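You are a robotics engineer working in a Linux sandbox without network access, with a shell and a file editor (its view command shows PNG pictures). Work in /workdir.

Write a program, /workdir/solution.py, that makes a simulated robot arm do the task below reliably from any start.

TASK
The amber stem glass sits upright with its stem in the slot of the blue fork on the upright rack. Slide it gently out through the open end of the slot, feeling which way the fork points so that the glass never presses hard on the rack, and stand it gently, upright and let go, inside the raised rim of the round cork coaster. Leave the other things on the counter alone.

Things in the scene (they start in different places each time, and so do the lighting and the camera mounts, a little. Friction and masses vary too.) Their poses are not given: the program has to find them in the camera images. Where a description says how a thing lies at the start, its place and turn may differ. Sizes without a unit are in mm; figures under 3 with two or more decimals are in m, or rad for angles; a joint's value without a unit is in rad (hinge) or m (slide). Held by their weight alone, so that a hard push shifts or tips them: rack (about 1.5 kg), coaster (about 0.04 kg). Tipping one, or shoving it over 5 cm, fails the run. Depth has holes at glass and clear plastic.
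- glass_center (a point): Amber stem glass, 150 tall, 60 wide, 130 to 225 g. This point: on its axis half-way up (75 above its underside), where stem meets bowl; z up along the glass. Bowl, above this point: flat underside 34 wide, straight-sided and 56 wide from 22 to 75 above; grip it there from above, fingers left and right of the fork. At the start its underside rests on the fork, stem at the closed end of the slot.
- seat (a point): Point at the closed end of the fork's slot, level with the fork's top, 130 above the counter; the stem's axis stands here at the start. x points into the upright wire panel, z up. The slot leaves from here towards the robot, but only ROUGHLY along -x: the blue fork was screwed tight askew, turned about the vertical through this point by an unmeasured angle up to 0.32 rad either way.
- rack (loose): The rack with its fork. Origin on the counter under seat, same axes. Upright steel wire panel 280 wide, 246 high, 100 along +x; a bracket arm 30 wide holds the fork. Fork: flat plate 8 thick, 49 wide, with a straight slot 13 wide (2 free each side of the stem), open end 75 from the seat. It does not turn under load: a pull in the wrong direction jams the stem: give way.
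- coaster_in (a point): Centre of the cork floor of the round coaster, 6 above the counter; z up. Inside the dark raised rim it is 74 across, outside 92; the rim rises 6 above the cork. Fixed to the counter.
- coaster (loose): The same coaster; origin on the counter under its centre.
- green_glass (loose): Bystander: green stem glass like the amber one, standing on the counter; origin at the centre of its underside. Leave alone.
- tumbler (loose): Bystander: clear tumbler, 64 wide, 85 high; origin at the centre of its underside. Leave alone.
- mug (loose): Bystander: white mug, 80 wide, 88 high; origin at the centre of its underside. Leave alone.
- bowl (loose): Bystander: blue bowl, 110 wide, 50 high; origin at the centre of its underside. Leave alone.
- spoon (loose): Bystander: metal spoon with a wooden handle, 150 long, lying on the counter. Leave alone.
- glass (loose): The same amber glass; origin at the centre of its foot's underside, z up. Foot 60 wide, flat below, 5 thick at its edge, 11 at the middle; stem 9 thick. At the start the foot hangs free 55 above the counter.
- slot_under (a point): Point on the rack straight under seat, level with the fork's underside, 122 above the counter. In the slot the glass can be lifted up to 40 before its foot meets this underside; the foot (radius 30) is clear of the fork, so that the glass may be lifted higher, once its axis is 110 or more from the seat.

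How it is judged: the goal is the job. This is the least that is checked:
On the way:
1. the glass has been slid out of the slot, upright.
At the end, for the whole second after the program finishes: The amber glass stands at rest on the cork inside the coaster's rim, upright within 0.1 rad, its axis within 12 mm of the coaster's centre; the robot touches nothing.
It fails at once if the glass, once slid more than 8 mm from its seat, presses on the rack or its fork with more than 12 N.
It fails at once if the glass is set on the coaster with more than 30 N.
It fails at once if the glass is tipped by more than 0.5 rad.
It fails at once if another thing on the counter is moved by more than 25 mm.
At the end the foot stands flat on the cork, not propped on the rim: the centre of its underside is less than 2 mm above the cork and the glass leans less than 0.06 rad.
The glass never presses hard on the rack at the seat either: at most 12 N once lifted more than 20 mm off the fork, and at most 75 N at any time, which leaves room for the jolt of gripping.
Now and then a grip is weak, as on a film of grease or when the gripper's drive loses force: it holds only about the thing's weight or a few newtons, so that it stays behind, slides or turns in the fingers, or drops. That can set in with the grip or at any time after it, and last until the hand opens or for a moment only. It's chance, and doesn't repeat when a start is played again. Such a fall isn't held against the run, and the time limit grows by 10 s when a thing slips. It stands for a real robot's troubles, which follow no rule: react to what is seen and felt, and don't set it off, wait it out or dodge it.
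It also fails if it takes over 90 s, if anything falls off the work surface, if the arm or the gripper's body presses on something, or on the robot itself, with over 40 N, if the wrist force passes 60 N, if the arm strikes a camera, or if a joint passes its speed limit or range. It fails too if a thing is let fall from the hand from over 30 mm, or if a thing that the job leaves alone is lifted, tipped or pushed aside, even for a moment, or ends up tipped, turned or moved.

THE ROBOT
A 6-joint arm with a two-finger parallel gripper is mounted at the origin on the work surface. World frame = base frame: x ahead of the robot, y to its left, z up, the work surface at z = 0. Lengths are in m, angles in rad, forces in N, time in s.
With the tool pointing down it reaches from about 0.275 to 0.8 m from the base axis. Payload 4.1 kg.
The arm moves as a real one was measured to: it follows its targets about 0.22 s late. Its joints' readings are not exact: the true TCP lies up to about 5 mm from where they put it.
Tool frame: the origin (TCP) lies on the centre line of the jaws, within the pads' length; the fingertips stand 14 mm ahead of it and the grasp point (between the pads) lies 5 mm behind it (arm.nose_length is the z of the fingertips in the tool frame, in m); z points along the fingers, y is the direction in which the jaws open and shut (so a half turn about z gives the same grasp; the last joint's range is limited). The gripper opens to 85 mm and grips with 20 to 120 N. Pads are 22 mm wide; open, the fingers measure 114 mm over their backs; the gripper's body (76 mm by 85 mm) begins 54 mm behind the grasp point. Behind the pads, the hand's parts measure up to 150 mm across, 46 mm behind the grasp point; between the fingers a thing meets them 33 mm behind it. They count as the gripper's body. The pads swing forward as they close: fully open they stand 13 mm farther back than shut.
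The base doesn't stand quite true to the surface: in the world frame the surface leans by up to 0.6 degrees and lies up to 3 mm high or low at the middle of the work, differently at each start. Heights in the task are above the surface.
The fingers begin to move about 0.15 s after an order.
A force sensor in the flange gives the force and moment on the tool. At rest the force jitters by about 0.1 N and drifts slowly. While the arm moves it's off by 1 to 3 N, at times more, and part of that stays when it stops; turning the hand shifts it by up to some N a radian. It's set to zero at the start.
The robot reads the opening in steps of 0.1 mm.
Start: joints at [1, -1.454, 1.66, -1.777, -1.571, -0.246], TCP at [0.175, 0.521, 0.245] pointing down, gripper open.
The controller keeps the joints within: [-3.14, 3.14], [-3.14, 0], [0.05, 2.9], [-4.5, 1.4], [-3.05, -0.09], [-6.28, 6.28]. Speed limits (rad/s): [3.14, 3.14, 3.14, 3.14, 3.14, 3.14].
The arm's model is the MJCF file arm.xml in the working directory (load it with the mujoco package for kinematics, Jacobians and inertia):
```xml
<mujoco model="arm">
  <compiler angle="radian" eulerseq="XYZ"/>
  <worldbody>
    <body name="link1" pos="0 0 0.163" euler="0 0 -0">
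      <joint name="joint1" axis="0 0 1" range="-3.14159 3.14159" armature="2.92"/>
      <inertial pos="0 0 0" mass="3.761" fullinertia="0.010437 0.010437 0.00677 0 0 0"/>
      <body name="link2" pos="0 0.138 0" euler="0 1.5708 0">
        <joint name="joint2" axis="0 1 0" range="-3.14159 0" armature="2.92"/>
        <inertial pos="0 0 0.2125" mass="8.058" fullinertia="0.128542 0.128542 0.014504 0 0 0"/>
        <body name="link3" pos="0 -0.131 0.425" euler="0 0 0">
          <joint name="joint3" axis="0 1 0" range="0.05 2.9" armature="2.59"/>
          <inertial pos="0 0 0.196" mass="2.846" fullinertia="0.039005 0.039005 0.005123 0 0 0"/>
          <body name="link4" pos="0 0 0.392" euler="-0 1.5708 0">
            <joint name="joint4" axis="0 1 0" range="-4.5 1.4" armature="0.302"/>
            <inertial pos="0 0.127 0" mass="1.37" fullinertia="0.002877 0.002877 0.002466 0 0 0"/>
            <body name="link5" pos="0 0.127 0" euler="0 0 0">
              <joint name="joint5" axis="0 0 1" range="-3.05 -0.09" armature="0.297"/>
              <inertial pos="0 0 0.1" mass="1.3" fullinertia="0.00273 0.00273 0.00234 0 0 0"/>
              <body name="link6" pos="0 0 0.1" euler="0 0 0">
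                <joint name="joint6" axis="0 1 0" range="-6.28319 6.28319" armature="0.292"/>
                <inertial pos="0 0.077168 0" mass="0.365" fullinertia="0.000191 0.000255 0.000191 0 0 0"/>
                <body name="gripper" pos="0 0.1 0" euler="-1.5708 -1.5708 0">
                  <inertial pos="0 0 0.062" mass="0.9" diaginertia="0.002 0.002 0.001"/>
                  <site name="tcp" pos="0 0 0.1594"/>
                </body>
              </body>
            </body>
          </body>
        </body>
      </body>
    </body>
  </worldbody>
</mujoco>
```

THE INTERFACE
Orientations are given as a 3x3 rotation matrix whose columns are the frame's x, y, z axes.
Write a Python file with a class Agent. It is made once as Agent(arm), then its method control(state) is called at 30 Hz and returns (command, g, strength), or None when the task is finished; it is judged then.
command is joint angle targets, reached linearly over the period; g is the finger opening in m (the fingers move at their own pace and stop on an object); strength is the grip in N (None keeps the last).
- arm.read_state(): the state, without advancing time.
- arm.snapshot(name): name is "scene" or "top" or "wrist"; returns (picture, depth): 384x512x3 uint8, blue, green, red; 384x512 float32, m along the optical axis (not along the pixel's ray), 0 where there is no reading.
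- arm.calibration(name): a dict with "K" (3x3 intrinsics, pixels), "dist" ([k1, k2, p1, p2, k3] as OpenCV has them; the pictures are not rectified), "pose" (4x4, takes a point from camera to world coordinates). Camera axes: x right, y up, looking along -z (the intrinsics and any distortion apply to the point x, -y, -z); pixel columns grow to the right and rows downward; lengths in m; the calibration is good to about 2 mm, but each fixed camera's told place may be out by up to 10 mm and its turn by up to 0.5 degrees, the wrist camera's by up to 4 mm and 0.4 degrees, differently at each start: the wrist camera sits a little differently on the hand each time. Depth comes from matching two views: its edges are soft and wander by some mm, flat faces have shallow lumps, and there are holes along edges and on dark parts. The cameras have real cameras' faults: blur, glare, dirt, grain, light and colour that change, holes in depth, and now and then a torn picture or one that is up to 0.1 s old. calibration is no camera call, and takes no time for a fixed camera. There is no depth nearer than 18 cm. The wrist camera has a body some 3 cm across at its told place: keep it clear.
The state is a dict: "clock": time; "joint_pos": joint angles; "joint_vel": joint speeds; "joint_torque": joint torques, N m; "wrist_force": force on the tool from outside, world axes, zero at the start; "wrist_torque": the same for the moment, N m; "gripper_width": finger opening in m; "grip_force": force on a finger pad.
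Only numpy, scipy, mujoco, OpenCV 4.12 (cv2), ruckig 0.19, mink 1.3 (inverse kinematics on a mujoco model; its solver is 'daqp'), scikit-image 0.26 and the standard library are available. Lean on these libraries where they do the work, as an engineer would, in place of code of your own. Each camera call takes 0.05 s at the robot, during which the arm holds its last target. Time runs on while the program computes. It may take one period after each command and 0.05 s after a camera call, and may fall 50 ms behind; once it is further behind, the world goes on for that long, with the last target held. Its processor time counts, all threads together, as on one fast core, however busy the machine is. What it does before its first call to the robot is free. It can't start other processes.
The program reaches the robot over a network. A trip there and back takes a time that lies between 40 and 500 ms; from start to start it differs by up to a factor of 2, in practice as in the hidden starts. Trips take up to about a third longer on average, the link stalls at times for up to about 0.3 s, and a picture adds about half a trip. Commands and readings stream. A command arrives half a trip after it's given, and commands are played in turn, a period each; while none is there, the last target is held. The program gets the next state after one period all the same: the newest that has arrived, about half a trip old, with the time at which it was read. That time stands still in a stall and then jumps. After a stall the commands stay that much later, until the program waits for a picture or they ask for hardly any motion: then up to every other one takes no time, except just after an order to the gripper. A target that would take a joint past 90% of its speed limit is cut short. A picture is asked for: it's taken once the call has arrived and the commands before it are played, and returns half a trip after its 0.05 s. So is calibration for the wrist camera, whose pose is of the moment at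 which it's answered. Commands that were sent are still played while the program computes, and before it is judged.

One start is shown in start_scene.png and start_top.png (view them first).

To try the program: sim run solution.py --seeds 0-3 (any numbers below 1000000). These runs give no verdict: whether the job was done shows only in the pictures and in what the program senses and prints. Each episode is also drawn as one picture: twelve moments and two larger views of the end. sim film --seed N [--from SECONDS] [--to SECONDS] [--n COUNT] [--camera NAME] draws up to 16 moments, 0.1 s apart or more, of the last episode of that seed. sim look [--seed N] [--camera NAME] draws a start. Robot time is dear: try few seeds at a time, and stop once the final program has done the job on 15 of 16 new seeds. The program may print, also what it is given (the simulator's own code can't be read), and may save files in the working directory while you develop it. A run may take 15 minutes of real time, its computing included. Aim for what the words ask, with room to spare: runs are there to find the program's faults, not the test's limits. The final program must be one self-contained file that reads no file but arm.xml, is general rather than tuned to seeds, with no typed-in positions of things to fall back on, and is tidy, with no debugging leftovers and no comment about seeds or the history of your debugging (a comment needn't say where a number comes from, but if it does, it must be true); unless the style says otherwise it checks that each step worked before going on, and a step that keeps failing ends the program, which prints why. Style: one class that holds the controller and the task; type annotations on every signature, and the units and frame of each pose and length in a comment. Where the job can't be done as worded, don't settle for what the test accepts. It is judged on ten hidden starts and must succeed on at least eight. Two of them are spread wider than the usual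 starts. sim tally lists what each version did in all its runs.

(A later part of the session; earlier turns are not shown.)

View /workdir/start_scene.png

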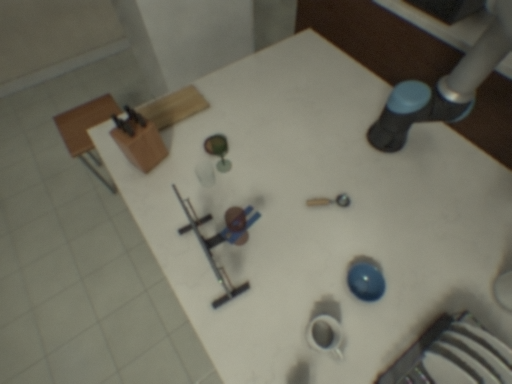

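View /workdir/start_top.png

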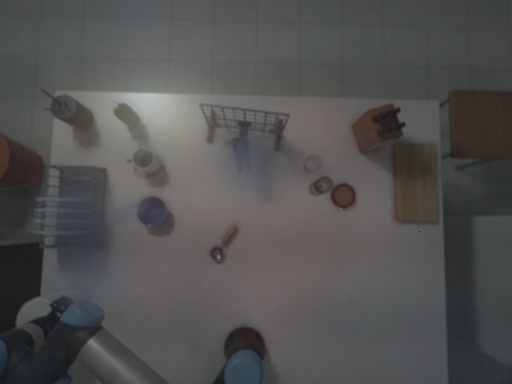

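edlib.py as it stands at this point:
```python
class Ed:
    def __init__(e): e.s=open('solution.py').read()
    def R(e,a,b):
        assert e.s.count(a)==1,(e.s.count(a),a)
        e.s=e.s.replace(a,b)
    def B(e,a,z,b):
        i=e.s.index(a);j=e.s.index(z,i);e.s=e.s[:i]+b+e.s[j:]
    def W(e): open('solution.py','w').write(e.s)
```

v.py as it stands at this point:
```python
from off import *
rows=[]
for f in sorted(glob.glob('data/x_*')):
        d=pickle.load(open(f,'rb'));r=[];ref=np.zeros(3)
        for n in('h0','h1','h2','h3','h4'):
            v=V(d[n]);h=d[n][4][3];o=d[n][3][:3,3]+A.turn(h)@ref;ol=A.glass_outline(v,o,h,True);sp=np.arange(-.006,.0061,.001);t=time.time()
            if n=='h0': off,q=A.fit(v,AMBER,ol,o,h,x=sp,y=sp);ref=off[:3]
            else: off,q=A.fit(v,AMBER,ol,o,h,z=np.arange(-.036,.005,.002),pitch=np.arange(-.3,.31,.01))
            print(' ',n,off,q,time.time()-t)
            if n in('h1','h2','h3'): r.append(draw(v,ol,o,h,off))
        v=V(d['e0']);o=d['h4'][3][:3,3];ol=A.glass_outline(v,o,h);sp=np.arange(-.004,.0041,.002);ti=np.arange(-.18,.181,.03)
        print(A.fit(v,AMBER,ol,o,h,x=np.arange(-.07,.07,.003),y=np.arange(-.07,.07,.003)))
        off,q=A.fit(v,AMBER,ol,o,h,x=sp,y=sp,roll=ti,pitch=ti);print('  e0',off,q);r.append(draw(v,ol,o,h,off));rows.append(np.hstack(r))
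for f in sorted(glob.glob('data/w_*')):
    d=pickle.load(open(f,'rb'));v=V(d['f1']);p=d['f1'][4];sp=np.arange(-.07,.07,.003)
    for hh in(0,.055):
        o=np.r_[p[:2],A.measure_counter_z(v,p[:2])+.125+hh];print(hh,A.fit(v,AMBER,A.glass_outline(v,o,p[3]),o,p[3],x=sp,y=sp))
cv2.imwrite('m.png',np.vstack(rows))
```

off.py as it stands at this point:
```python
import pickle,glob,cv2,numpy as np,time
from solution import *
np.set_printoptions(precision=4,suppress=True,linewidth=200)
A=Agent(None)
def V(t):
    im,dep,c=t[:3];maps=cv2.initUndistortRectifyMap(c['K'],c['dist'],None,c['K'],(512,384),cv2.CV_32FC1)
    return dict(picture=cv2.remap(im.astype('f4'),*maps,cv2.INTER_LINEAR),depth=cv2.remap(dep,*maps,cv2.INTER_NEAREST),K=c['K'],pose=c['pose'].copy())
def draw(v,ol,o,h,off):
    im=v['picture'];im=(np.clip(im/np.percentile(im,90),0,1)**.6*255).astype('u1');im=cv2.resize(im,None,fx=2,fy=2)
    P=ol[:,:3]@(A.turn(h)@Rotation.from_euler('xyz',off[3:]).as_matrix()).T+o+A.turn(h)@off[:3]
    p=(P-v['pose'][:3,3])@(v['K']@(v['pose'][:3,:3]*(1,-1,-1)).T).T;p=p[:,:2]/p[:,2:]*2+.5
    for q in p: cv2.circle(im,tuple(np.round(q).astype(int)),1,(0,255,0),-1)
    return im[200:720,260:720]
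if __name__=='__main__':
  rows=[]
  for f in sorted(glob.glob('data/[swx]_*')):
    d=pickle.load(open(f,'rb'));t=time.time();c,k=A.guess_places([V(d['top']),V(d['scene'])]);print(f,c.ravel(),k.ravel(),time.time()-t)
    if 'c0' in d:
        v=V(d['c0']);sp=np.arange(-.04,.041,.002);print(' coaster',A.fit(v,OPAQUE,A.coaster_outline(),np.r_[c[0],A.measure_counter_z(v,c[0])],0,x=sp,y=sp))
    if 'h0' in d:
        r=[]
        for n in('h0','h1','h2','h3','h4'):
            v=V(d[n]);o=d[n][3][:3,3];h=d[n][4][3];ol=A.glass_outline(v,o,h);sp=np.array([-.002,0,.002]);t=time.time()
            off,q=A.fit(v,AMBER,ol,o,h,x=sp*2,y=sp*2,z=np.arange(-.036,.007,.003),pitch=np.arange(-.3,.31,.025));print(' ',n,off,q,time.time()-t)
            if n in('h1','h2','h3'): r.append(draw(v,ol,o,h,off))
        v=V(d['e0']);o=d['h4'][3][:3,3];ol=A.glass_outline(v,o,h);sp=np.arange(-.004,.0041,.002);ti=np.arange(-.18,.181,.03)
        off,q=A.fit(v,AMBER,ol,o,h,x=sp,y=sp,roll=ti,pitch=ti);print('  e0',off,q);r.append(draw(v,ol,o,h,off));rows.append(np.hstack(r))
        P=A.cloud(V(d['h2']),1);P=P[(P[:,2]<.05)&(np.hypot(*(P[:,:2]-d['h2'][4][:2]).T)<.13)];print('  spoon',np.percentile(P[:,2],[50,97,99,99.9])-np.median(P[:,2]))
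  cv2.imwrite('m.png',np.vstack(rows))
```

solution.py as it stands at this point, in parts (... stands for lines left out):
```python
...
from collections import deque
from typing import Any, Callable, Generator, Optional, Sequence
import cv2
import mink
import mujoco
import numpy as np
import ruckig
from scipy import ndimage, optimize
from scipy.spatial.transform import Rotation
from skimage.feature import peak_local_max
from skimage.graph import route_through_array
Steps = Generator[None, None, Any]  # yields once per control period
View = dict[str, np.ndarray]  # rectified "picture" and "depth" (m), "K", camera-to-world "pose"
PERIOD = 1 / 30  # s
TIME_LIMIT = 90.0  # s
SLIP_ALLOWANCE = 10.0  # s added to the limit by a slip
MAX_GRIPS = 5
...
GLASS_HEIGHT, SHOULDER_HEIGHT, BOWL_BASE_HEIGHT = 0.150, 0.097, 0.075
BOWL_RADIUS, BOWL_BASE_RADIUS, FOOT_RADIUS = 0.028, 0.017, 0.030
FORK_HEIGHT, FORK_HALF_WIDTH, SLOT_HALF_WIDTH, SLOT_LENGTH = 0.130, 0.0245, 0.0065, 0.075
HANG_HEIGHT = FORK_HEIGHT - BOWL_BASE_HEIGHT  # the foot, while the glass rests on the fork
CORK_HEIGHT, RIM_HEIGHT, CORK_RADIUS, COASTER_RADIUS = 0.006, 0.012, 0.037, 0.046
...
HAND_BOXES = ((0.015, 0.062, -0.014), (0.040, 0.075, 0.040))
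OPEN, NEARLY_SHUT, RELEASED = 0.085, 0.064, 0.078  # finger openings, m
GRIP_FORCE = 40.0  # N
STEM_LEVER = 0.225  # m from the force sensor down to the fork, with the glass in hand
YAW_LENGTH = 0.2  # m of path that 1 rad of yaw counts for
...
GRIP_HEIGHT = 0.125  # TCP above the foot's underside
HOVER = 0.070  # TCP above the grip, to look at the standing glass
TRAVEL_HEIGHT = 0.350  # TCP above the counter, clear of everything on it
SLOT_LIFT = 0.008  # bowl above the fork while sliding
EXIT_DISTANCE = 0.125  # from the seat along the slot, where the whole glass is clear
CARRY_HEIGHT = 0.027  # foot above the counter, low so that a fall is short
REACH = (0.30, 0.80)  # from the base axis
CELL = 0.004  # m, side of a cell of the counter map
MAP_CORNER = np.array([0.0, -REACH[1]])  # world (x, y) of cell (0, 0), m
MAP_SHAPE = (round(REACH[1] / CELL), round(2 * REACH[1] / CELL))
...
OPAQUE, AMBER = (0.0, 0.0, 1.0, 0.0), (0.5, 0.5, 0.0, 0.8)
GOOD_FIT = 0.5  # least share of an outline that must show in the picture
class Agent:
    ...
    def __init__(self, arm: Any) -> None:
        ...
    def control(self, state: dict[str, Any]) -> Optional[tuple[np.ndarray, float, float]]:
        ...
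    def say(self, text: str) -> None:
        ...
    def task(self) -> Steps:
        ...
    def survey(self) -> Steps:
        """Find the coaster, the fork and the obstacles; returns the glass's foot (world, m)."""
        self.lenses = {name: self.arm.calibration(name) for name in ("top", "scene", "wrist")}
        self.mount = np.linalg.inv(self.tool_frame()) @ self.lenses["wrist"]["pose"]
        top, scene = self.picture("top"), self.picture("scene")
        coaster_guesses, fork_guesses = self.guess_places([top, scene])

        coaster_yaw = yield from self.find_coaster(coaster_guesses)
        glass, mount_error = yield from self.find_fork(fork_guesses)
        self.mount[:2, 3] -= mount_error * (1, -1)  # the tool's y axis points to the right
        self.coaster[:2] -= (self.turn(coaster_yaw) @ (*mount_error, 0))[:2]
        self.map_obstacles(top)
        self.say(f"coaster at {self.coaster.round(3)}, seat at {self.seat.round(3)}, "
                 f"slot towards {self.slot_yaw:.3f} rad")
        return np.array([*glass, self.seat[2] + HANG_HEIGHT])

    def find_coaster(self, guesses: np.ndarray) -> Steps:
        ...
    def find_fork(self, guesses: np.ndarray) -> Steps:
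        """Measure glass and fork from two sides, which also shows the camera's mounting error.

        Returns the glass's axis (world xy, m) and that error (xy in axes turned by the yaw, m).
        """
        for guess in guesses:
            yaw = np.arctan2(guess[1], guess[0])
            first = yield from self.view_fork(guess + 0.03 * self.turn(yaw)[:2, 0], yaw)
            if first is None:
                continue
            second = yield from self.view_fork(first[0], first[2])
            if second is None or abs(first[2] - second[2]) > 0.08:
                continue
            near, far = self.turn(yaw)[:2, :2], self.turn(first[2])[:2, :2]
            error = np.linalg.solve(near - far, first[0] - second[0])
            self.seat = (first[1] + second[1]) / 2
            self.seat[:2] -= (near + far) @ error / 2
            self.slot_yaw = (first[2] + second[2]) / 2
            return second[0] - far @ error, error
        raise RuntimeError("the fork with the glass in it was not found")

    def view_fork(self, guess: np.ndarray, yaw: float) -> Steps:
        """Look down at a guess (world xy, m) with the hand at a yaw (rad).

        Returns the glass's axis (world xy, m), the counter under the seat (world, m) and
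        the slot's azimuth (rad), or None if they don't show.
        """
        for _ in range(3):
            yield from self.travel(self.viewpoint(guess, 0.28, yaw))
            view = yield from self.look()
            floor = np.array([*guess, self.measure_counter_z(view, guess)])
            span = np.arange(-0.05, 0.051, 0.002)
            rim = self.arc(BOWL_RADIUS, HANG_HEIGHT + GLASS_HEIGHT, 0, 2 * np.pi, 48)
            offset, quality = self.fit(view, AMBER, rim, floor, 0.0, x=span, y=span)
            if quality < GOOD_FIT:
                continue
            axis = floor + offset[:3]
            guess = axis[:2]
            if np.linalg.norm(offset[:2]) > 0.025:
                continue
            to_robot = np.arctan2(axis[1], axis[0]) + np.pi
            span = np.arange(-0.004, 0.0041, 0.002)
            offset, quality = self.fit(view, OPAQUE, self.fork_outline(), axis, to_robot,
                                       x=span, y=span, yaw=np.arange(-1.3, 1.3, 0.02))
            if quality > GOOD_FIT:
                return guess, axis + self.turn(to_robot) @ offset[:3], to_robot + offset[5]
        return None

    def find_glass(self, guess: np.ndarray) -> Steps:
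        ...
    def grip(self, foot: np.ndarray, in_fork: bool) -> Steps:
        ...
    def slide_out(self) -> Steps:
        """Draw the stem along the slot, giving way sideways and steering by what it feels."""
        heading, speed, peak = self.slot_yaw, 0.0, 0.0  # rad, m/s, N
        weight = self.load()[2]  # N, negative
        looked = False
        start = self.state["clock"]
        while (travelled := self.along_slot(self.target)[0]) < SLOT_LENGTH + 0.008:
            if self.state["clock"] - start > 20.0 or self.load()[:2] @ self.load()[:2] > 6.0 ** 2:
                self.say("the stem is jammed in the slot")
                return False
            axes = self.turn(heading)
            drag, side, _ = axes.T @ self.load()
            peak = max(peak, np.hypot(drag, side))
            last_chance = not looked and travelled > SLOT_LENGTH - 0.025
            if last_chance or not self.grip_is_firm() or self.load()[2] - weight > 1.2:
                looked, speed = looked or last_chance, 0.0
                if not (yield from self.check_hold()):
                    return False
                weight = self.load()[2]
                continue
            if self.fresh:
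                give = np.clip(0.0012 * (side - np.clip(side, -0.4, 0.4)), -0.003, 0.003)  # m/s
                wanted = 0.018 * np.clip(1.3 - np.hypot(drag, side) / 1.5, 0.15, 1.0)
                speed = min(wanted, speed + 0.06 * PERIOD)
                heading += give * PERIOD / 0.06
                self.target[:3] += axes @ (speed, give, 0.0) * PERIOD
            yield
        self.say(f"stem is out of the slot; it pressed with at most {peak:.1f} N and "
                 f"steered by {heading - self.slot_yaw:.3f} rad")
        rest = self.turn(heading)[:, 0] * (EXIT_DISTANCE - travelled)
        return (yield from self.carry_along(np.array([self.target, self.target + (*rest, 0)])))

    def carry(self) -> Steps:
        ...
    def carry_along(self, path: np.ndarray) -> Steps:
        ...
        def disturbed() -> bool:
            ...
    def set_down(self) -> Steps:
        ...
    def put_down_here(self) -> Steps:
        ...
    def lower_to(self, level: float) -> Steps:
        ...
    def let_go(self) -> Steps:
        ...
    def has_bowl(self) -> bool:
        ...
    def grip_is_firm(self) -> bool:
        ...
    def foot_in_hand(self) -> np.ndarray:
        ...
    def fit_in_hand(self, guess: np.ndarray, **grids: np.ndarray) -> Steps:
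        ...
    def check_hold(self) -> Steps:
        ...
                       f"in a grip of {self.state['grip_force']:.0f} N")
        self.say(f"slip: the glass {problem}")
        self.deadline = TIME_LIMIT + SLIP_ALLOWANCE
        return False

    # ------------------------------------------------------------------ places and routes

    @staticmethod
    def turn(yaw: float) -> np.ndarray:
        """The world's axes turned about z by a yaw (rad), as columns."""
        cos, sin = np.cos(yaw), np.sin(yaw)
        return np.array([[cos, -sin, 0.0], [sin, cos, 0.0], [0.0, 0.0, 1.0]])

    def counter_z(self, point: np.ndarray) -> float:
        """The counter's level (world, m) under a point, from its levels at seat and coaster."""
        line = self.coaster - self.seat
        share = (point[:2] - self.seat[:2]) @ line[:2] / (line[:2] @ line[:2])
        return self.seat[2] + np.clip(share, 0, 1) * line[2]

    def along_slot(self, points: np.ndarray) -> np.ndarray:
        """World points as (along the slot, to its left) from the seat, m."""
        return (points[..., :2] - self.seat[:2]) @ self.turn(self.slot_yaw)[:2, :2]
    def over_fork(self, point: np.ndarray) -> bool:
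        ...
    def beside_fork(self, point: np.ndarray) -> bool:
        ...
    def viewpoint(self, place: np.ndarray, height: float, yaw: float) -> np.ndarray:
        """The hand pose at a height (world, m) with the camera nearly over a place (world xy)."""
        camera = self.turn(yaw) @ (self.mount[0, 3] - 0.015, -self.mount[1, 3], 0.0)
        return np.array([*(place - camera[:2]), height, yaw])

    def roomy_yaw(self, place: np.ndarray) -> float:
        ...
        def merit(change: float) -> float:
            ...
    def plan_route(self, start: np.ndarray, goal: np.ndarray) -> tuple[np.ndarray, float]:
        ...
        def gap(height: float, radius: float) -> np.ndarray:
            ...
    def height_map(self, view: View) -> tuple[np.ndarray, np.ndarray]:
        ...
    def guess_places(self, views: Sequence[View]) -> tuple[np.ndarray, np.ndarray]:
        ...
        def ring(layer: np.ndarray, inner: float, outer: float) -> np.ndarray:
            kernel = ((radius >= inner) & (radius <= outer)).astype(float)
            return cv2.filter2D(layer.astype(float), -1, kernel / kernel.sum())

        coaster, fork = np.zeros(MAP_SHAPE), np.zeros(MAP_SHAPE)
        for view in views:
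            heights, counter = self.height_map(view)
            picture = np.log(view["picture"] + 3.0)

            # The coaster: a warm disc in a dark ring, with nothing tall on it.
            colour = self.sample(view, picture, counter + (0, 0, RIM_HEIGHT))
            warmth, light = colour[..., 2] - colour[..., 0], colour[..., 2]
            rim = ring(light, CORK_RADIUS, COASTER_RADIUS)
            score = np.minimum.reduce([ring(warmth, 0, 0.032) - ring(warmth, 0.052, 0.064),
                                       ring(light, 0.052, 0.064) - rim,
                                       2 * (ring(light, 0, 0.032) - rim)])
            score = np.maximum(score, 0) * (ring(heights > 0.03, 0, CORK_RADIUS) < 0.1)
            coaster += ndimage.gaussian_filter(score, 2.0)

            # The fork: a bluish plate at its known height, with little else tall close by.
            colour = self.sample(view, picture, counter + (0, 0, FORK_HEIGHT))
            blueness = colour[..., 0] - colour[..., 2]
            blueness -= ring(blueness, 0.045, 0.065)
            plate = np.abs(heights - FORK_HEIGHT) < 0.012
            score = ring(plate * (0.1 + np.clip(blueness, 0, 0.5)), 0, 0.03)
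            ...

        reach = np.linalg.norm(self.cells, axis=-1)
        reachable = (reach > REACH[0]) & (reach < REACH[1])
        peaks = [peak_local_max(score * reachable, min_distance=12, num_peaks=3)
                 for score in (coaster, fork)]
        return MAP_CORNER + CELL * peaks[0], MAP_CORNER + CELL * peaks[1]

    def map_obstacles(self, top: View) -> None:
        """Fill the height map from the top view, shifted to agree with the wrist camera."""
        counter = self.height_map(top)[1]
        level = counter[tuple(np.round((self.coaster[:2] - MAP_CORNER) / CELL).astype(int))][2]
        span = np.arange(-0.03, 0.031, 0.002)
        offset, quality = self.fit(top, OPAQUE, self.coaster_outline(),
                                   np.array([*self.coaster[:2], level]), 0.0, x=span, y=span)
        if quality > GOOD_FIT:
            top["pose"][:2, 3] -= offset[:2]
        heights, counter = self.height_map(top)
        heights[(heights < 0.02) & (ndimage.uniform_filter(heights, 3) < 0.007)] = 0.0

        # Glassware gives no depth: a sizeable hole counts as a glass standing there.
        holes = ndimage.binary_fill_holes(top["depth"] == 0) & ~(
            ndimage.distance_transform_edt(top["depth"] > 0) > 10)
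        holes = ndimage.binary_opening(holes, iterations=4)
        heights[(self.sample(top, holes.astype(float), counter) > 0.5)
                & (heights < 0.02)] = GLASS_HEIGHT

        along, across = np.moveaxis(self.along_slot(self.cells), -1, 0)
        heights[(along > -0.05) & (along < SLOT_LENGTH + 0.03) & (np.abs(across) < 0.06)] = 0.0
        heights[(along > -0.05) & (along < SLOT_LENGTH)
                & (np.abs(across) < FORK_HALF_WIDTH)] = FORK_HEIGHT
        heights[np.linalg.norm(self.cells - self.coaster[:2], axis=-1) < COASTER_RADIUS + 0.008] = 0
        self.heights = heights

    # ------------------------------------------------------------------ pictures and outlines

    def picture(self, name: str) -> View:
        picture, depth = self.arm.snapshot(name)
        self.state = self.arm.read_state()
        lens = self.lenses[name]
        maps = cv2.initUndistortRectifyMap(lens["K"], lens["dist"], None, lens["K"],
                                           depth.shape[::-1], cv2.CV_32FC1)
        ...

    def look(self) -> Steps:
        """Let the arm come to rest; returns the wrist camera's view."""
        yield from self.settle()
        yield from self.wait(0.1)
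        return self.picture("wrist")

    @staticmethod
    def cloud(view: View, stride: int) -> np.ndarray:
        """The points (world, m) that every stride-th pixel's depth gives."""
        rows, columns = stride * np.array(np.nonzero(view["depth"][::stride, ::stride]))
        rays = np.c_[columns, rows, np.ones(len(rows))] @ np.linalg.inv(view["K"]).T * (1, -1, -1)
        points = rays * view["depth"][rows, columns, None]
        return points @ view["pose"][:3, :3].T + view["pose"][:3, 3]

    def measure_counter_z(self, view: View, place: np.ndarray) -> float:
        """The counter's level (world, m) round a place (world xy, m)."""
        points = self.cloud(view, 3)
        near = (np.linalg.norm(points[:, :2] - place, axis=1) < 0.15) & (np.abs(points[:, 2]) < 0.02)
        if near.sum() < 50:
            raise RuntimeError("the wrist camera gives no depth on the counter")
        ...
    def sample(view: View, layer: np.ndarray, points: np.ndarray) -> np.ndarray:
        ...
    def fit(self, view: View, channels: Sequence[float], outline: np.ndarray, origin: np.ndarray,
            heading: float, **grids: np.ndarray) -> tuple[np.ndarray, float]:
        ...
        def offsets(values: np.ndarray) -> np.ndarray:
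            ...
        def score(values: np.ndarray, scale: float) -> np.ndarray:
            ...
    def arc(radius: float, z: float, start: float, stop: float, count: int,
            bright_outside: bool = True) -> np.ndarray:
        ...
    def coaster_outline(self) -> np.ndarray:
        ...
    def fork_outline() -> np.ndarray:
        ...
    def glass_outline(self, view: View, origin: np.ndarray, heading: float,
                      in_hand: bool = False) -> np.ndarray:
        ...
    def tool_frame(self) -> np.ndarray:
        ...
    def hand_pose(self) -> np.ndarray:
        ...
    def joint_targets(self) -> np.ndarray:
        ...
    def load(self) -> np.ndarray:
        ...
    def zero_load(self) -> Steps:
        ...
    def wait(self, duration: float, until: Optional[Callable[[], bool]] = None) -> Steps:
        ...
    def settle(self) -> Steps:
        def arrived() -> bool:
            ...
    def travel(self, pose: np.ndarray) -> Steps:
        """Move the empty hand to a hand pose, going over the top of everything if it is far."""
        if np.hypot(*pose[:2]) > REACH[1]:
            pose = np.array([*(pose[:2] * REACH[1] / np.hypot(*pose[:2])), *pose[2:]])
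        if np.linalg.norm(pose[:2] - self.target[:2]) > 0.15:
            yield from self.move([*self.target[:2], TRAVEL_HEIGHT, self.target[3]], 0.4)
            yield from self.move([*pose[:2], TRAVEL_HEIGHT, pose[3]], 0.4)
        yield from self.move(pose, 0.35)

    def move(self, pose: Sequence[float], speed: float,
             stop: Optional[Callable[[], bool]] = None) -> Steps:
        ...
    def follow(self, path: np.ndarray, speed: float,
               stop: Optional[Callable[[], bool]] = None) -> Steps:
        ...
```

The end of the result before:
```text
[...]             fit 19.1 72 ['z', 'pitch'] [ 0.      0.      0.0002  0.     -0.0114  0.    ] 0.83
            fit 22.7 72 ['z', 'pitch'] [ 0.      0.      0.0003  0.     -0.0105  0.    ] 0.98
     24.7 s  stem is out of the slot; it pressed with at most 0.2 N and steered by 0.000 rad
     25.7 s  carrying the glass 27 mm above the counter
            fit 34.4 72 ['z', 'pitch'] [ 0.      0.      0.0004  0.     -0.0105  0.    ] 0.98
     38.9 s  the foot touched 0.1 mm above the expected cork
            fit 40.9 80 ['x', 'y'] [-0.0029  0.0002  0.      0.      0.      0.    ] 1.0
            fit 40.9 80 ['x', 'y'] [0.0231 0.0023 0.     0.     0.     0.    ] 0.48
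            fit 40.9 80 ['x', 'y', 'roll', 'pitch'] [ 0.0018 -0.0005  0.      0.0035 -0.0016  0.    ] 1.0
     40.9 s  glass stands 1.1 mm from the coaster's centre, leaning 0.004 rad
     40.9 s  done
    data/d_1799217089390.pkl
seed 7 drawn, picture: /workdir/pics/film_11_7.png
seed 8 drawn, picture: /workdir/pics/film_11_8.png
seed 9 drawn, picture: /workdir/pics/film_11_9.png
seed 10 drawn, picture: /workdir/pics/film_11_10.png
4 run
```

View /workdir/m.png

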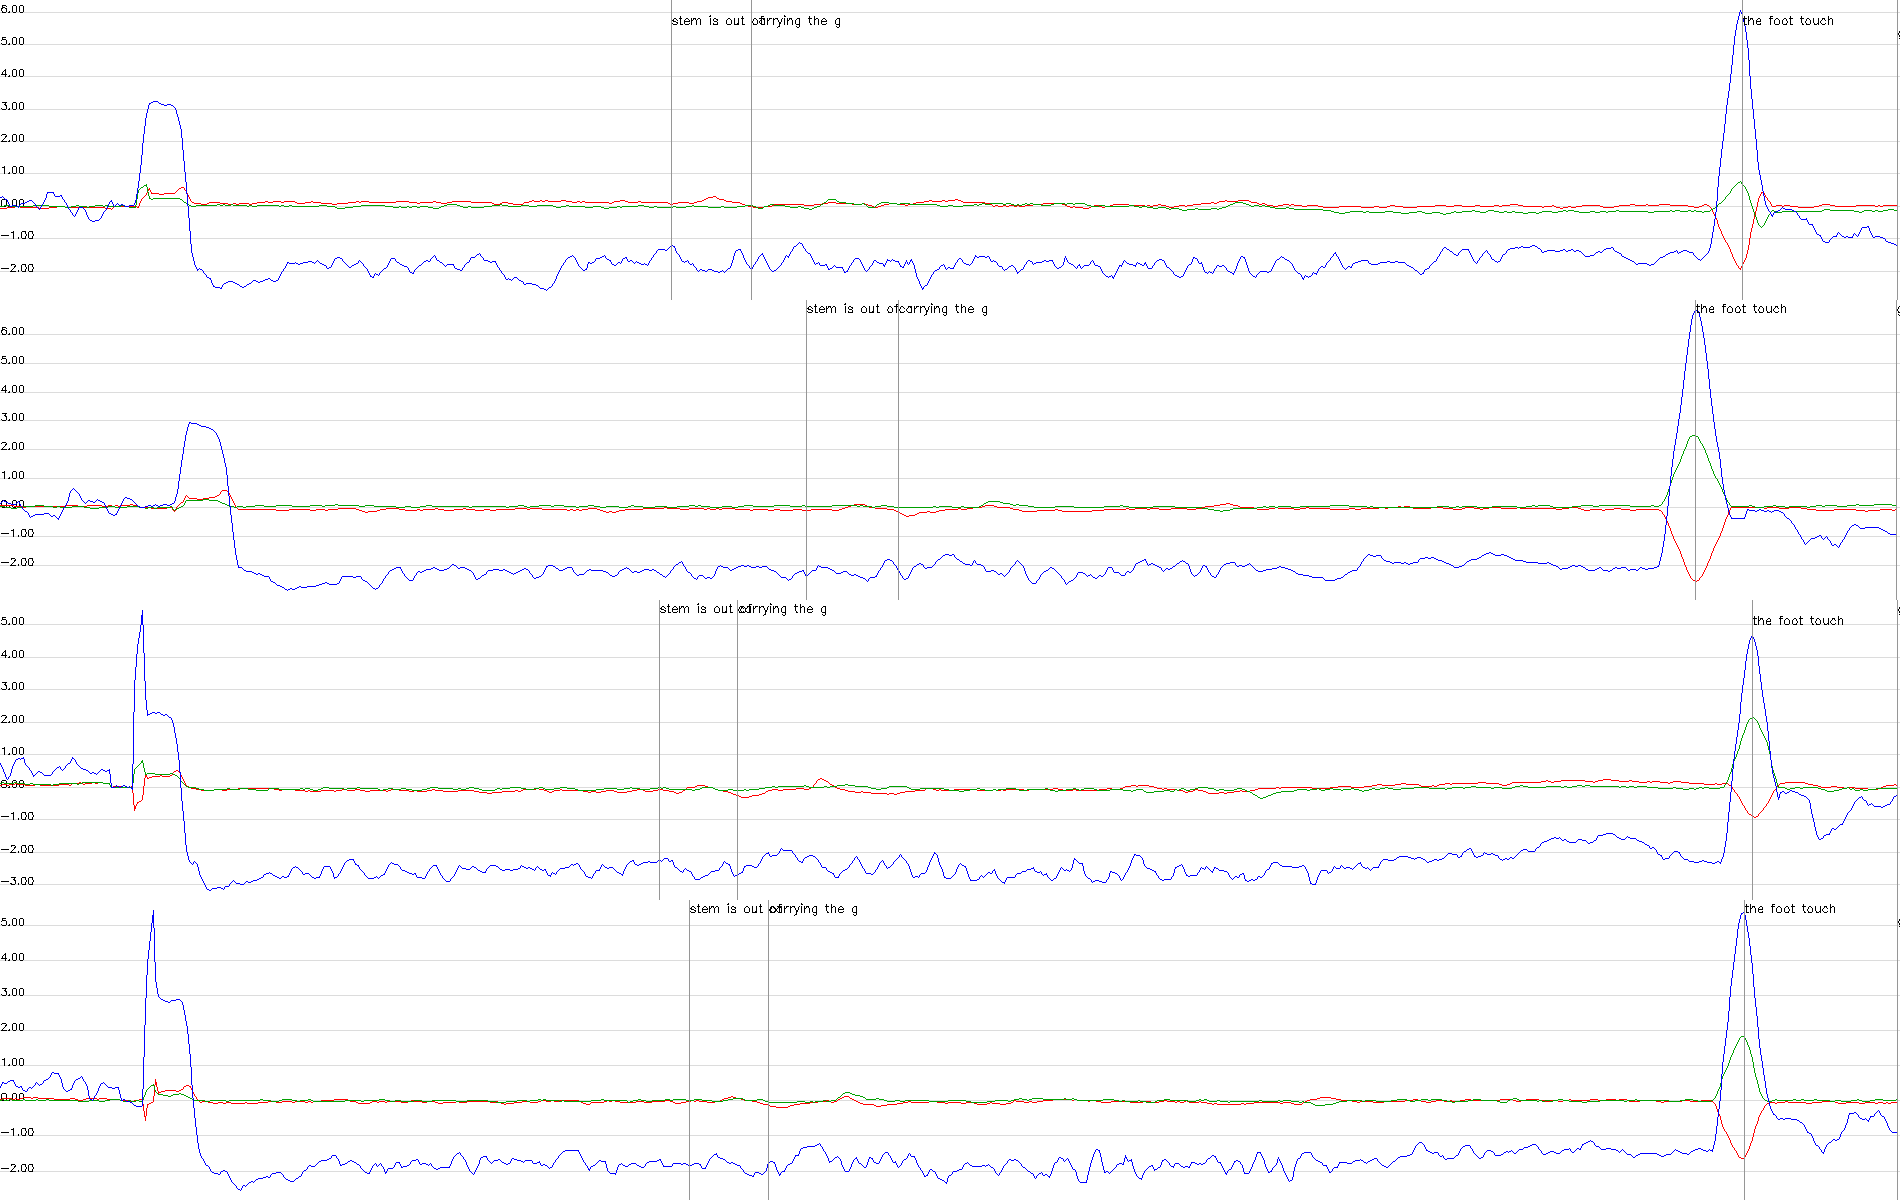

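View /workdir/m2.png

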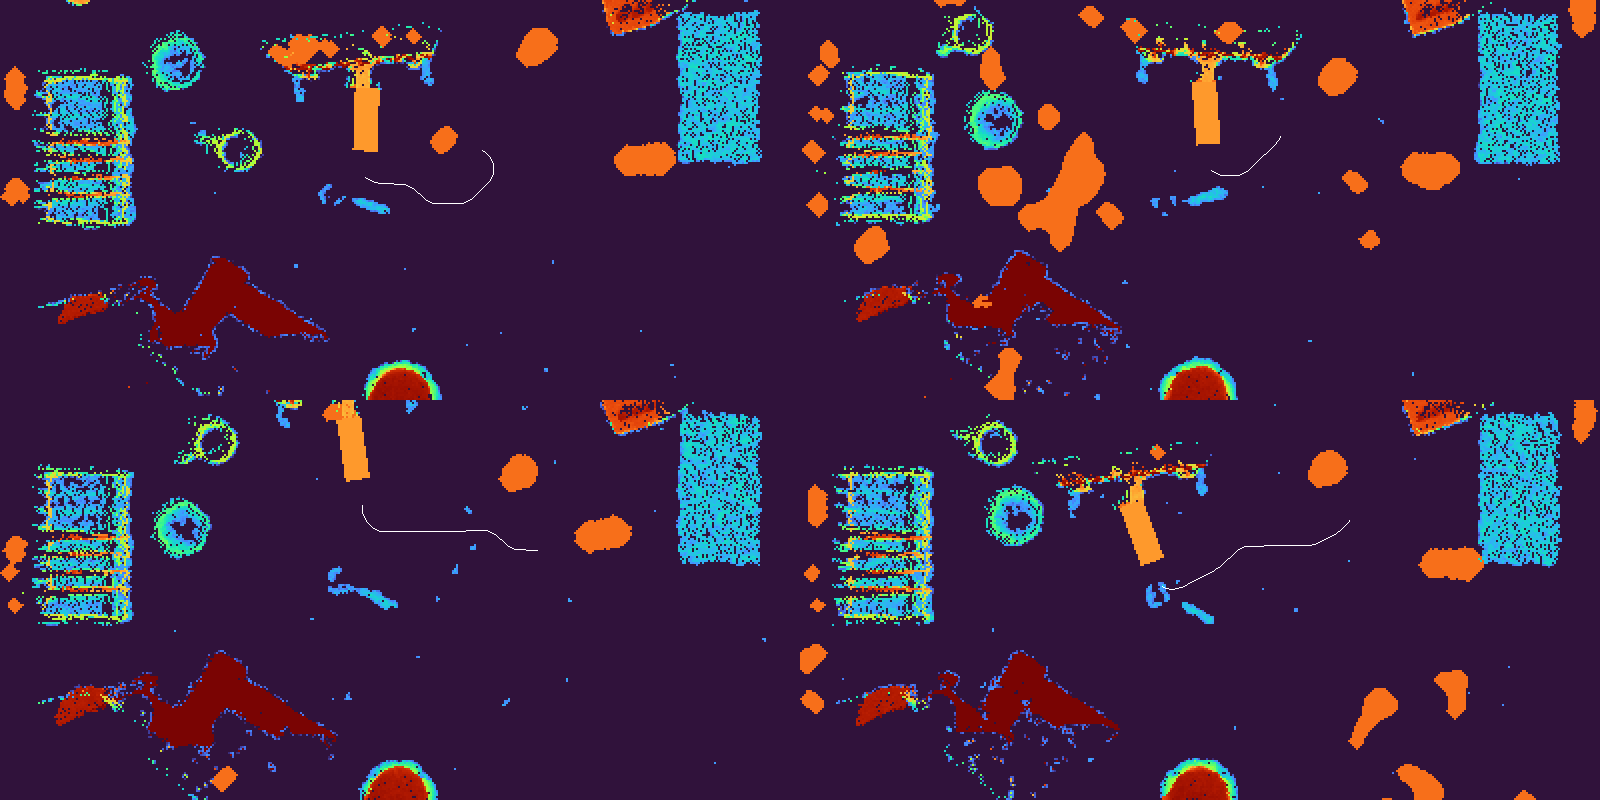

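```bash
cd /workdir; cat > ed.py <<'E'
from edlib import Ed
e=Ed()
e.R('''        coaster_guesses, fork_guesses = self.guess_places([top, scene])
''','''        coaster_guesses, fork_guesses = self.guess_places([top, scene])
        self.heights = self.height_map(top)[0]
''')
e.R('self.map_obstacles(top)','self.map_obstacles(top, scene)')
e.R('span = np.arange(-0.05, 0.051, 0.002)','span = np.arange(-0.09, 0.091, 0.002)')
e.R('guess + 0.03 * self.turn(yaw)[:2, 0]','guess + 0.02 * self.turn(yaw)[:2, 0]')
e.R('plate * (0.1 + np.clip','plate * (0.03 + np.clip')
e.R('''        """The hand pose at a height (world, m) with the camera nearly over a place (world xy)."""
        camera = self.turn(yaw) @ (self.mount[0, 3] - 0.015, -self.mount[1, 3], 0.0)
        return np.array([*(place - camera[:2]), height, yaw])
''','''        """A hand pose with the camera nearly over a place (world xy, m).

        It is at the given height (world, m), or higher if something tall stands under the hand.
        """
        camera = self.turn(yaw) @ (self.mount[0, 3] - 0.015, -self.mount[1, 3], 0.0)
        hand = place - camera[:2]
        hand *= min(1.0, REACH[1] / np.linalg.norm(hand))
        tallest = self.heights[np.linalg.norm(self.cells - hand, axis=-1) < 0.08].max(initial=0.0)
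        return np.array([*hand, np.clip(tallest + 0.03, height, TRAVEL_HEIGHT), yaw])
''')
e.B('        if np.hypot(*pose[:2]) > REACH[1]:','        if np.linalg.norm(pose[:2] - self.target[:2]) > 0.15','')
e.R('''            yield from self.move([*pose[:2], TRAVEL_HEIGHT, pose[3]], 0.4)
''','''            yield from self.move([*pose[:2], TRAVEL_HEIGHT, pose[3]], 0.4)
''')
e.R('def map_obstacles(self, top: View)','def map_obstacles(self, top: View, scene: View)')
e.B('        # Glassware gives no depth','        heights[(along > -0.05) & (along < SLOT_LENGTH)\n','''        # Glassware gives no depth, but nor does glare, which differs between the cameras:
        # a glass stands where both have a sizeable hole.
        glassware = self.sample(top, self.blind_spots(top), counter) > 0.5
        hidden = self.blind_spots(scene)
        rows, columns = np.nonzero(scene["depth"])
        hidden[rows, columns] += self.cloud(scene, 1)[:, 2] > 0.04
        hidden = cv2.dilate(hidden, np.ones((15, 15)))
        hidden[[0, -1], :] = hidden[:, [0, -1]] = 1.0
        for height in (0.01, 0.06):
            glassware &= self.sample(scene, hidden, counter + (0, 0, height)) > 0.5
        heights[glassware & (heights < 0.02)] = GLASS_HEIGHT

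        along, across = np.moveaxis(self.along_slot(self.cells), -1, 0)
        heights[(along > -0.05) & (along < SLOT_LENGTH + 0.025) & (np.abs(across) < 0.05)
                & (heights > 0.025)] = 0.0
''')
e.R('''    # ------------------------------------------------------------------ pictures and outlines
''','''    @staticmethod
    def blind_spots(view: View) -> np.ndarray:
        """1 at the pixels of sizeable holes in depth, taking in the clear bottoms of glasses."""
        holes = view["depth"] == 0
        holes = ndimage.binary_fill_holes(holes) & (ndimage.distance_transform_edt(~holes) < 10)
        return ndimage.binary_opening(holes, iterations=4).astype(np.float32)

    # ------------------------------------------------------------------ pictures and outlines
''')
e.R('travelled > SLOT_LENGTH - 0.025','travelled > SLOT_LENGTH - 0.015')
e.R('heading += give * PERIOD / 0.06','heading += give * PERIOD / 0.04  # rad per 40 mm of sideways yield')
e.R("self.load()[:2] @ self.load()[:2] > 6.0 ** 2","np.hypot(*self.load()[:2]) > 6.0")
e.R('''        return (yield from self.carry_along(np.array([self.target, self.target + (*rest, 0)])))
''','''        return (yield from self.move(self.target + (*rest, 0), 0.07,
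                                     lambda: np.hypot(*self.load()[:2]) > 3.0))
''')
e.R("  # rad per 40 mm of sideways yield","  # turns 1 rad per 40 mm given sideways")
e.W()
E
python ed.py; cat > v.py <<'E'
from off import *
for f in sorted(glob.glob('data/[swx]_*')):
    d=pickle.load(open(f,'rb'));c,k=A.guess_places([V(d['top']),V(d['scene'])]);print(c.ravel(),k.ravel())
M=[]
for f in sorted(glob.glob('data/d_*')):
    d=pickle.load(open(f,'rb'));c,k=A.guess_places(d['fixed']);print(c[0]-d['self']['coaster'][:2],k[0]-d['self']['seat'][:2])
    A.__dict__.update(d['self']);A.map_obstacles(*d['fixed'])
    h=cv2.applyColorMap(np.clip(np.sqrt(A.heights.clip(0)/.25)*255,0,255).astype('u1'),cv2.COLORMAP_TURBO);M.append(cv2.resize(h,None,fx=2,fy=2,interpolation=0)[::-1,::-1])
cv2.imwrite('m2.png',np.vstack([np.hstack(M[i:i+2]) for i in range(0,len(M)-1,2)]))
E
python v.py
cat > inj.py <<'E'
# usage: inj.py mode  -> writes dbg.py with a fault injected by the wrapper
import sys
mode=sys.argv[1]
t='''
B2=Agent
class Agent(B2):
    n=None
    def survey(s):
        r=yield from super().survey()
        if MODE=='skew': s.slot_yaw+=0.2
        return r
    def control(s,st):
        r=super().control(st)
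        if r is None: return r
        if s.n is None and s.opening==0 and s.has_bowl():
            a=s.along_slot(s.target)[0]; c=np.linalg.norm(s.target[:2]-s.coaster[:2])
            if {'slot':a>.03,'exit':a>.12,'carry':c<.13 and s.target[2]<.16,'rim':c<.025,'skew':False}[MODE]: s.n=0; s.say('INJECT')
        if s.n is not None:
            s.n+=1
            if s.n<=9: return r[0],0.060,r[2]
        return r
'''
open(f'dbg_{mode}.py','w').write(open('solution.py').read()+open('dbg_tail.py').read()+f'\nMODE={mode!r}\n'+t)
E
i=11; for m in skew slot carry; do python inj.py $m; sim run dbg_$m.py --seeds $i; i=$((i+1)); done;
```

View /workdir/m2.png

```text
[ 0.496 -0.212  0.548 -0.58   0.652 -0.112] [ 0.62  -0.004  0.184  0.576  0.436  0.556]
[ 0.508 -0.196  0.504 -0.596  0.052  0.624] [ 0.624 -0.04   0.704 -0.036  0.5    0.544]
[ 0.608 -0.184  0.068  0.624  0.064  0.748] [0.604 0.136 0.68  0.132 0.424 0.548]
[ 0.548 -0.164  0.124  0.724  0.368  0.088] [0.584 0.048 0.672 0.048 0.492 0.564]
[ 0.564 -0.252  0.508 -0.592  0.372  0.012] [0.62  0.012 0.148 0.564 0.492 0.556]
[ 0.528 -0.136  0.676 -0.052  0.364  0.708] [0.584 0.048 0.656 0.028 0.448 0.56 ]
[ 0.588 -0.36   0.512 -0.596  0.108  0.716] [0.536 0.1   0.62  0.12  0.188 0.576]
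[-0.0031  0.0052] [-0.0588  0.003 ]
[0.0008 0.0095] [-0.0523  0.0016]
[0.0001 0.007 ] [-0.0487 -0.0055]
[ 0.0043 -0.0005] [0.0277 0.0055]
seed 11: ran (70.98 s, 2.02 s of it while the program computed)
  peaks (forces smoothed over 0.04 s; joint_speed as a share of its limit): {'wrist_N': 8.97, 'joint_speed': 0.55}
  printed:
            fit 6.2 80 ['x', 'y'] [-0.0008 -0.0011  0.      0.      0.      0.    ] 0.99
            fit 10.5 48 ['x', 'y'] [ 0.0328 -0.0354  0.      0.      0.      0.    ] 1.0
            fit 12.1 48 ['x', 'y'] [ 0.0012 -0.0012  0.      0.      0.      0.    ] 1.0
            fit 12.1 84 ['x', 'y', 'yaw'] [-5.000e-04  1.000e-03  0.000e+00  0.000e+00  0.000e+00 -8.357e-01] 1.0
            fit 15.0 48 ['x', 'y'] [0.0071 0.0048 0.     0.     0.     0.    ] 1.0
            fit 15.0 84 ['x', 'y', 'yaw'] [-9.000e-04  6.000e-04  0.000e+00  0.000e+00  0.000e+00 -8.424e-01] 1.0
            fit 15.0 80 ['x', 'y'] [-0.0111  0.0018  0.      0.      0.      0.    ] 0.93
     15.0 s  coaster at [ 0.4   -0.313 -0.005], seat at [ 0.552  0.174 -0.007], slot towards 2.607 rad
            fit 19.9 72 ['x', 'y', 'pitch'] [0.0005 0.0009 0.     0.     0.002  0.    ] 0.76
            fit 21.3 72 ['z', 'pitch'] [0.     0.     0.0002 0.     0.0006 0.    ] 0.76
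            fit 27.5 72 ['z', 'pitch'] [0.     0.     0.0052 0.     0.1788 0.    ] 0.73
            fit 27.8 72 ['z', 'pitch'] [0.     0.     0.0047 0.     0.1836 0.    ] 0.72
     27.8 s  slip: the glass has slid -5 mm and turned 0.18 rad in a grip of 24 N
            fit 32.9 80 ['x', 'y'] [ 0.0011 -0.0052  0.      0.      0.      0.    ] 0.51
            fit 32.9 80 ['x', 'y'] [ 0.0114 -0.0021  0.      0.      0.      0.    ] 0.95
            fit 32.9 80 ['x', 'y', 'roll', 'pitch'] [0.0002 0.     0.     0.0025 0.0133 0.    ] 0.95
     32.9 s  glass stands 522.1 mm from the coaster's centre, leaning 0.014 rad
            fit 37.1 72 ['x', 'y', 'pitch'] [-0.0005  0.0007  0.      0.      0.005   0.    ] 0.9
            fit 38.4 72 ['z', 'pitch'] [0.     0.     0.0001 0.     0.0025 0.    ] 0.89
            fit 40.2 72 ['z', 'pitch'] [0.     0.     0.0003 0.     0.0046 0.    ] 0.95
     42.2 s  stem is out of the slot; it pressed with at most 2.8 N and steered by -0.066 rad
     43.2 s  carrying the glass 170 mm above the counter
            fit 56.2 72 ['z', 'pitch'] [0.     0.     0.0004 0.     0.0038 0.    ] 0.97
     66.7 s  the foot touched 0.2 mm above the expected cork
            fit 68.9 80 ['x', 'y'] [-0.0012 -0.0001  0.      0.      0.      0.    ] 1.0
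            fit 68.9 80 ['x', 'y'] [ 0.0293 -0.0065  0.      0.      0.      0.    ] 0.5
            fit 68.9 80 ['x', 'y', 'roll', 'pitch'] [ 0.002   0.      0.     -0.0043  0.0135  0.    ] 1.0
     68.9 s  glass stands 0.8 mm from the coaster's centre, leaning 0.014 rad
     68.9 s  done
    data/d_1799217303708.pkl
seed 11 drawn, picture: /workdir/pics/film_12_11.png
1 run
seed 12: ran (47.78 s, 1.21 s of it while the program computed)
  peaks (forces smoothed over 0.04 s; joint_speed as a share of its limit): {'wrist_N': 45.54, 'joint_speed': 0.55}
  printed:
            fit 6.3 80 ['x', 'y'] [-0.001  -0.0072  0.      0.      0.      0.    ] 1.0
            fit 10.7 48 ['x', 'y'] [ 0.0308 -0.0247  0.      0.      0.      0.    ] 1.0
            fit 12.2 48 ['x', 'y'] [ 0.0007 -0.0002  0.      0.      0.      0.    ] 1.0
            fit 12.2 84 ['x', 'y', 'yaw'] [ 1.000e-04  0.000e+00  0.000e+00  0.000e+00  0.000e+00 -5.674e-01] 1.0
            fit 15.3 48 ['x', 'y'] [-0.0014  0.0017  0.      0.      0.      0.    ] 1.0
            fit 15.3 84 ['x', 'y', 'yaw'] [ 1.00e-04  6.00e-04  0.00e+00  0.00e+00  0.00e+00 -5.76e-01] 1.0
            fit 15.3 80 ['x', 'y'] [-0.0016  0.0088  0.      0.      0.      0.    ] 1.0
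     15.3 s  coaster at [ 0.487 -0.358  0.002], seat at [ 0.541  0.166 -0.   ], slot towards 2.869 rad
            fit 19.8 72 ['x', 'y', 'pitch'] [-0.0001  0.0003  0.      0.      0.0031  0.    ] 0.78
            fit 21.1 72 ['z', 'pitch'] [0.     0.     0.0003 0.     0.0036 0.    ] 0.87
     22.9 s  INJECT
            fit 23.9 72 ['z', 'pitch'] [0.     0.     0.003  0.     0.0263 0.    ] 0.65
            fit 26.4 72 ['z', 'pitch'] [0.     0.     0.0027 0.     0.0255 0.    ] 0.66
     27.9 s  stem is out of the slot; it pressed with at most 0.9 N and steered by 0.000 rad
     29.0 s  carrying the glass 27 mm above the counter
            fit 40.8 72 ['z', 'pitch'] [0.     0.     0.0029 0.     0.0232 0.    ] 0.67
     43.9 s  the foot touched 10.3 mm above the expected cork
            fit 46.1 80 ['x', 'y'] [-0.0037  0.0001  0.      0.      0.      0.    ] 0.84
            fit 46.1 80 ['x', 'y'] [ 0.0265 -0.0062  0.      0.      0.      0.    ] 0.53
            fit 46.1 80 ['x', 'y', 'roll', 'pitch'] [0.0033 0.0001 0.     0.0063 0.0179 0.    ] 0.85
     46.1 s  glass stands 0.7 mm from the coaster's centre, leaning 0.019 rad
     46.1 s  done
    data/d_1799217384578.pkl
seed 12 drawn, picture: /workdir/pics/film_13_12.png
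1 run
seed 13: ran (61.99 s, 1.77 s of it while the program computed)
  peaks (forces smoothed over 0.04 s; joint_speed as a share of its limit): {'wrist_N': 6.65, 'joint_speed': 0.55}
  printed:
            fit 6.1 80 ['x', 'y'] [-0.0029 -0.0141  0.      0.      0.      0.    ] 0.98
            fit 9.9 48 ['x', 'y'] [ 0.0332 -0.0154  0.      0.      0.      0.    ] 1.0
            fit 11.4 48 ['x', 'y'] [0.0004 0.0002 0.     0.     0.     0.    ] 1.0
            fit 11.4 84 ['x', 'y', 'yaw'] [-1.00e-04  2.00e-04  0.00e+00  0.00e+00  0.00e+00 -1.94e-01] 1.0
            fit 15.0 48 ['x', 'y'] [0.0009 0.0074 0.     0.     0.     0.    ] 1.0
            fit 15.0 84 ['x', 'y', 'yaw'] [ 4.000e-04 -2.000e-04  0.000e+00  0.000e+00  0.000e+00 -2.054e-01] 1.0
            fit 15.0 80 ['x', 'y'] [0.006  0.0092 0.     0.     0.     0.    ] 1.0
     15.0 s  coaster at [ 0.579 -0.263 -0.001], seat at [ 0.63   0.013 -0.001], slot towards 2.963 rad
            fit 19.7 72 ['x', 'y', 'pitch'] [ 0.0001  0.0008  0.      0.     -0.0138  0.    ] 0.75
            fit 21.0 72 ['z', 'pitch'] [ 0.      0.      0.      0.     -0.0144  0.    ] 0.79
            fit 25.9 72 ['z', 'pitch'] [ 0.      0.      0.      0.     -0.0146  0.    ] 0.94
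     27.4 s  stem is out of the slot; it pressed with at most 0.2 N and steered by 0.000 rad
     28.4 s  carrying the glass 27 mm above the counter
     32.5 s  INJECT
            fit 34.1 72 ['z', 'pitch'] [ 0.      0.     -0.0323  0.     -0.0578  0.    ] 0.72
            fit 34.4 72 ['z', 'pitch'] [ 0.      0.     -0.0323  0.     -0.0586  0.    ] 0.72
     34.4 s  slip: the glass has slid 32 mm and turned -0.04 rad in a grip of 15 N
            fit 36.6 80 ['x', 'y'] [-0.0013 -0.0004  0.      0.      0.      0.    ] 1.0
            fit 36.6 80 ['x', 'y'] [0.0048 0.0004 0.     0.     0.     0.    ] 0.37
            fit 36.6 80 ['x', 'y', 'roll', 'pitch'] [-0.0003  0.0002  0.     -0.0071 -0.0064  0.    ] 1.0
     36.6 s  glass stands 137.3 mm from the coaster's centre, leaning 0.010 rad
            fit 41.1 72 ['x', 'y', 'pitch'] [-0.0008  0.0009  0.      0.     -0.0139  0.    ] 0.97
            fit 41.5 72 ['x', 'y', 'pitch'] [-0.0008  0.0008  0.      0.     -0.0139  0.    ] 0.97
     41.5 s  the fingers have no firm grip on the bowl
            fit 43.7 80 ['x', 'y'] [0.0002 0.001  0.     0.     0.     0.    ] 1.0
            fit 43.7 80 ['x', 'y'] [0.0086 0.0019 0.     0.     0.     0.    ] 0.39
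            fit 43.7 80 ['x', 'y', 'roll', 'pitch'] [-0.0003  0.0001  0.     -0.0064 -0.0052  0.    ] 1.0
     43.7 s  glass stands 136.7 mm from the coaster's centre, leaning 0.008 rad
            fit 47.4 72 ['x', 'y', 'pitch'] [-0.0009  0.0006  0.      0.     -0.0142  0.    ] 0.97
            fit 48.7 72 ['z', 'pitch'] [ 0.      0.      0.      0.     -0.0157  0.    ] 0.97
     48.7 s  carrying the glass 27 mm above the counter
            fit 52.5 72 ['z', 'pitch'] [ 0.      0.     -0.0002  0.     -0.0153  0.    ] 0.97
     58.1 s  the foot touched -2.1 mm above the expected cork
            fit 60.4 80 ['x', 'y'] [-0.0021 -0.0004  0.      0.      0.      0.    ] 1.0
            fit 60.4 80 ['x', 'y'] [ 0.0272 -0.006   0.      0.      0.      0.    ] 0.54
            fit 60.4 80 ['x', 'y', 'roll', 'pitch'] [ 0.0017  0.0002  0.     -0.0017  0.0013  0.    ] 1.0
     60.4 s  glass stands 0.4 mm from the coaster's centre, leaning 0.002 rad
     60.4 s  done
    data/d_1799217486211.pkl
seed 13 drawn, picture: /workdir/pics/film_14_13.png
1 run
```

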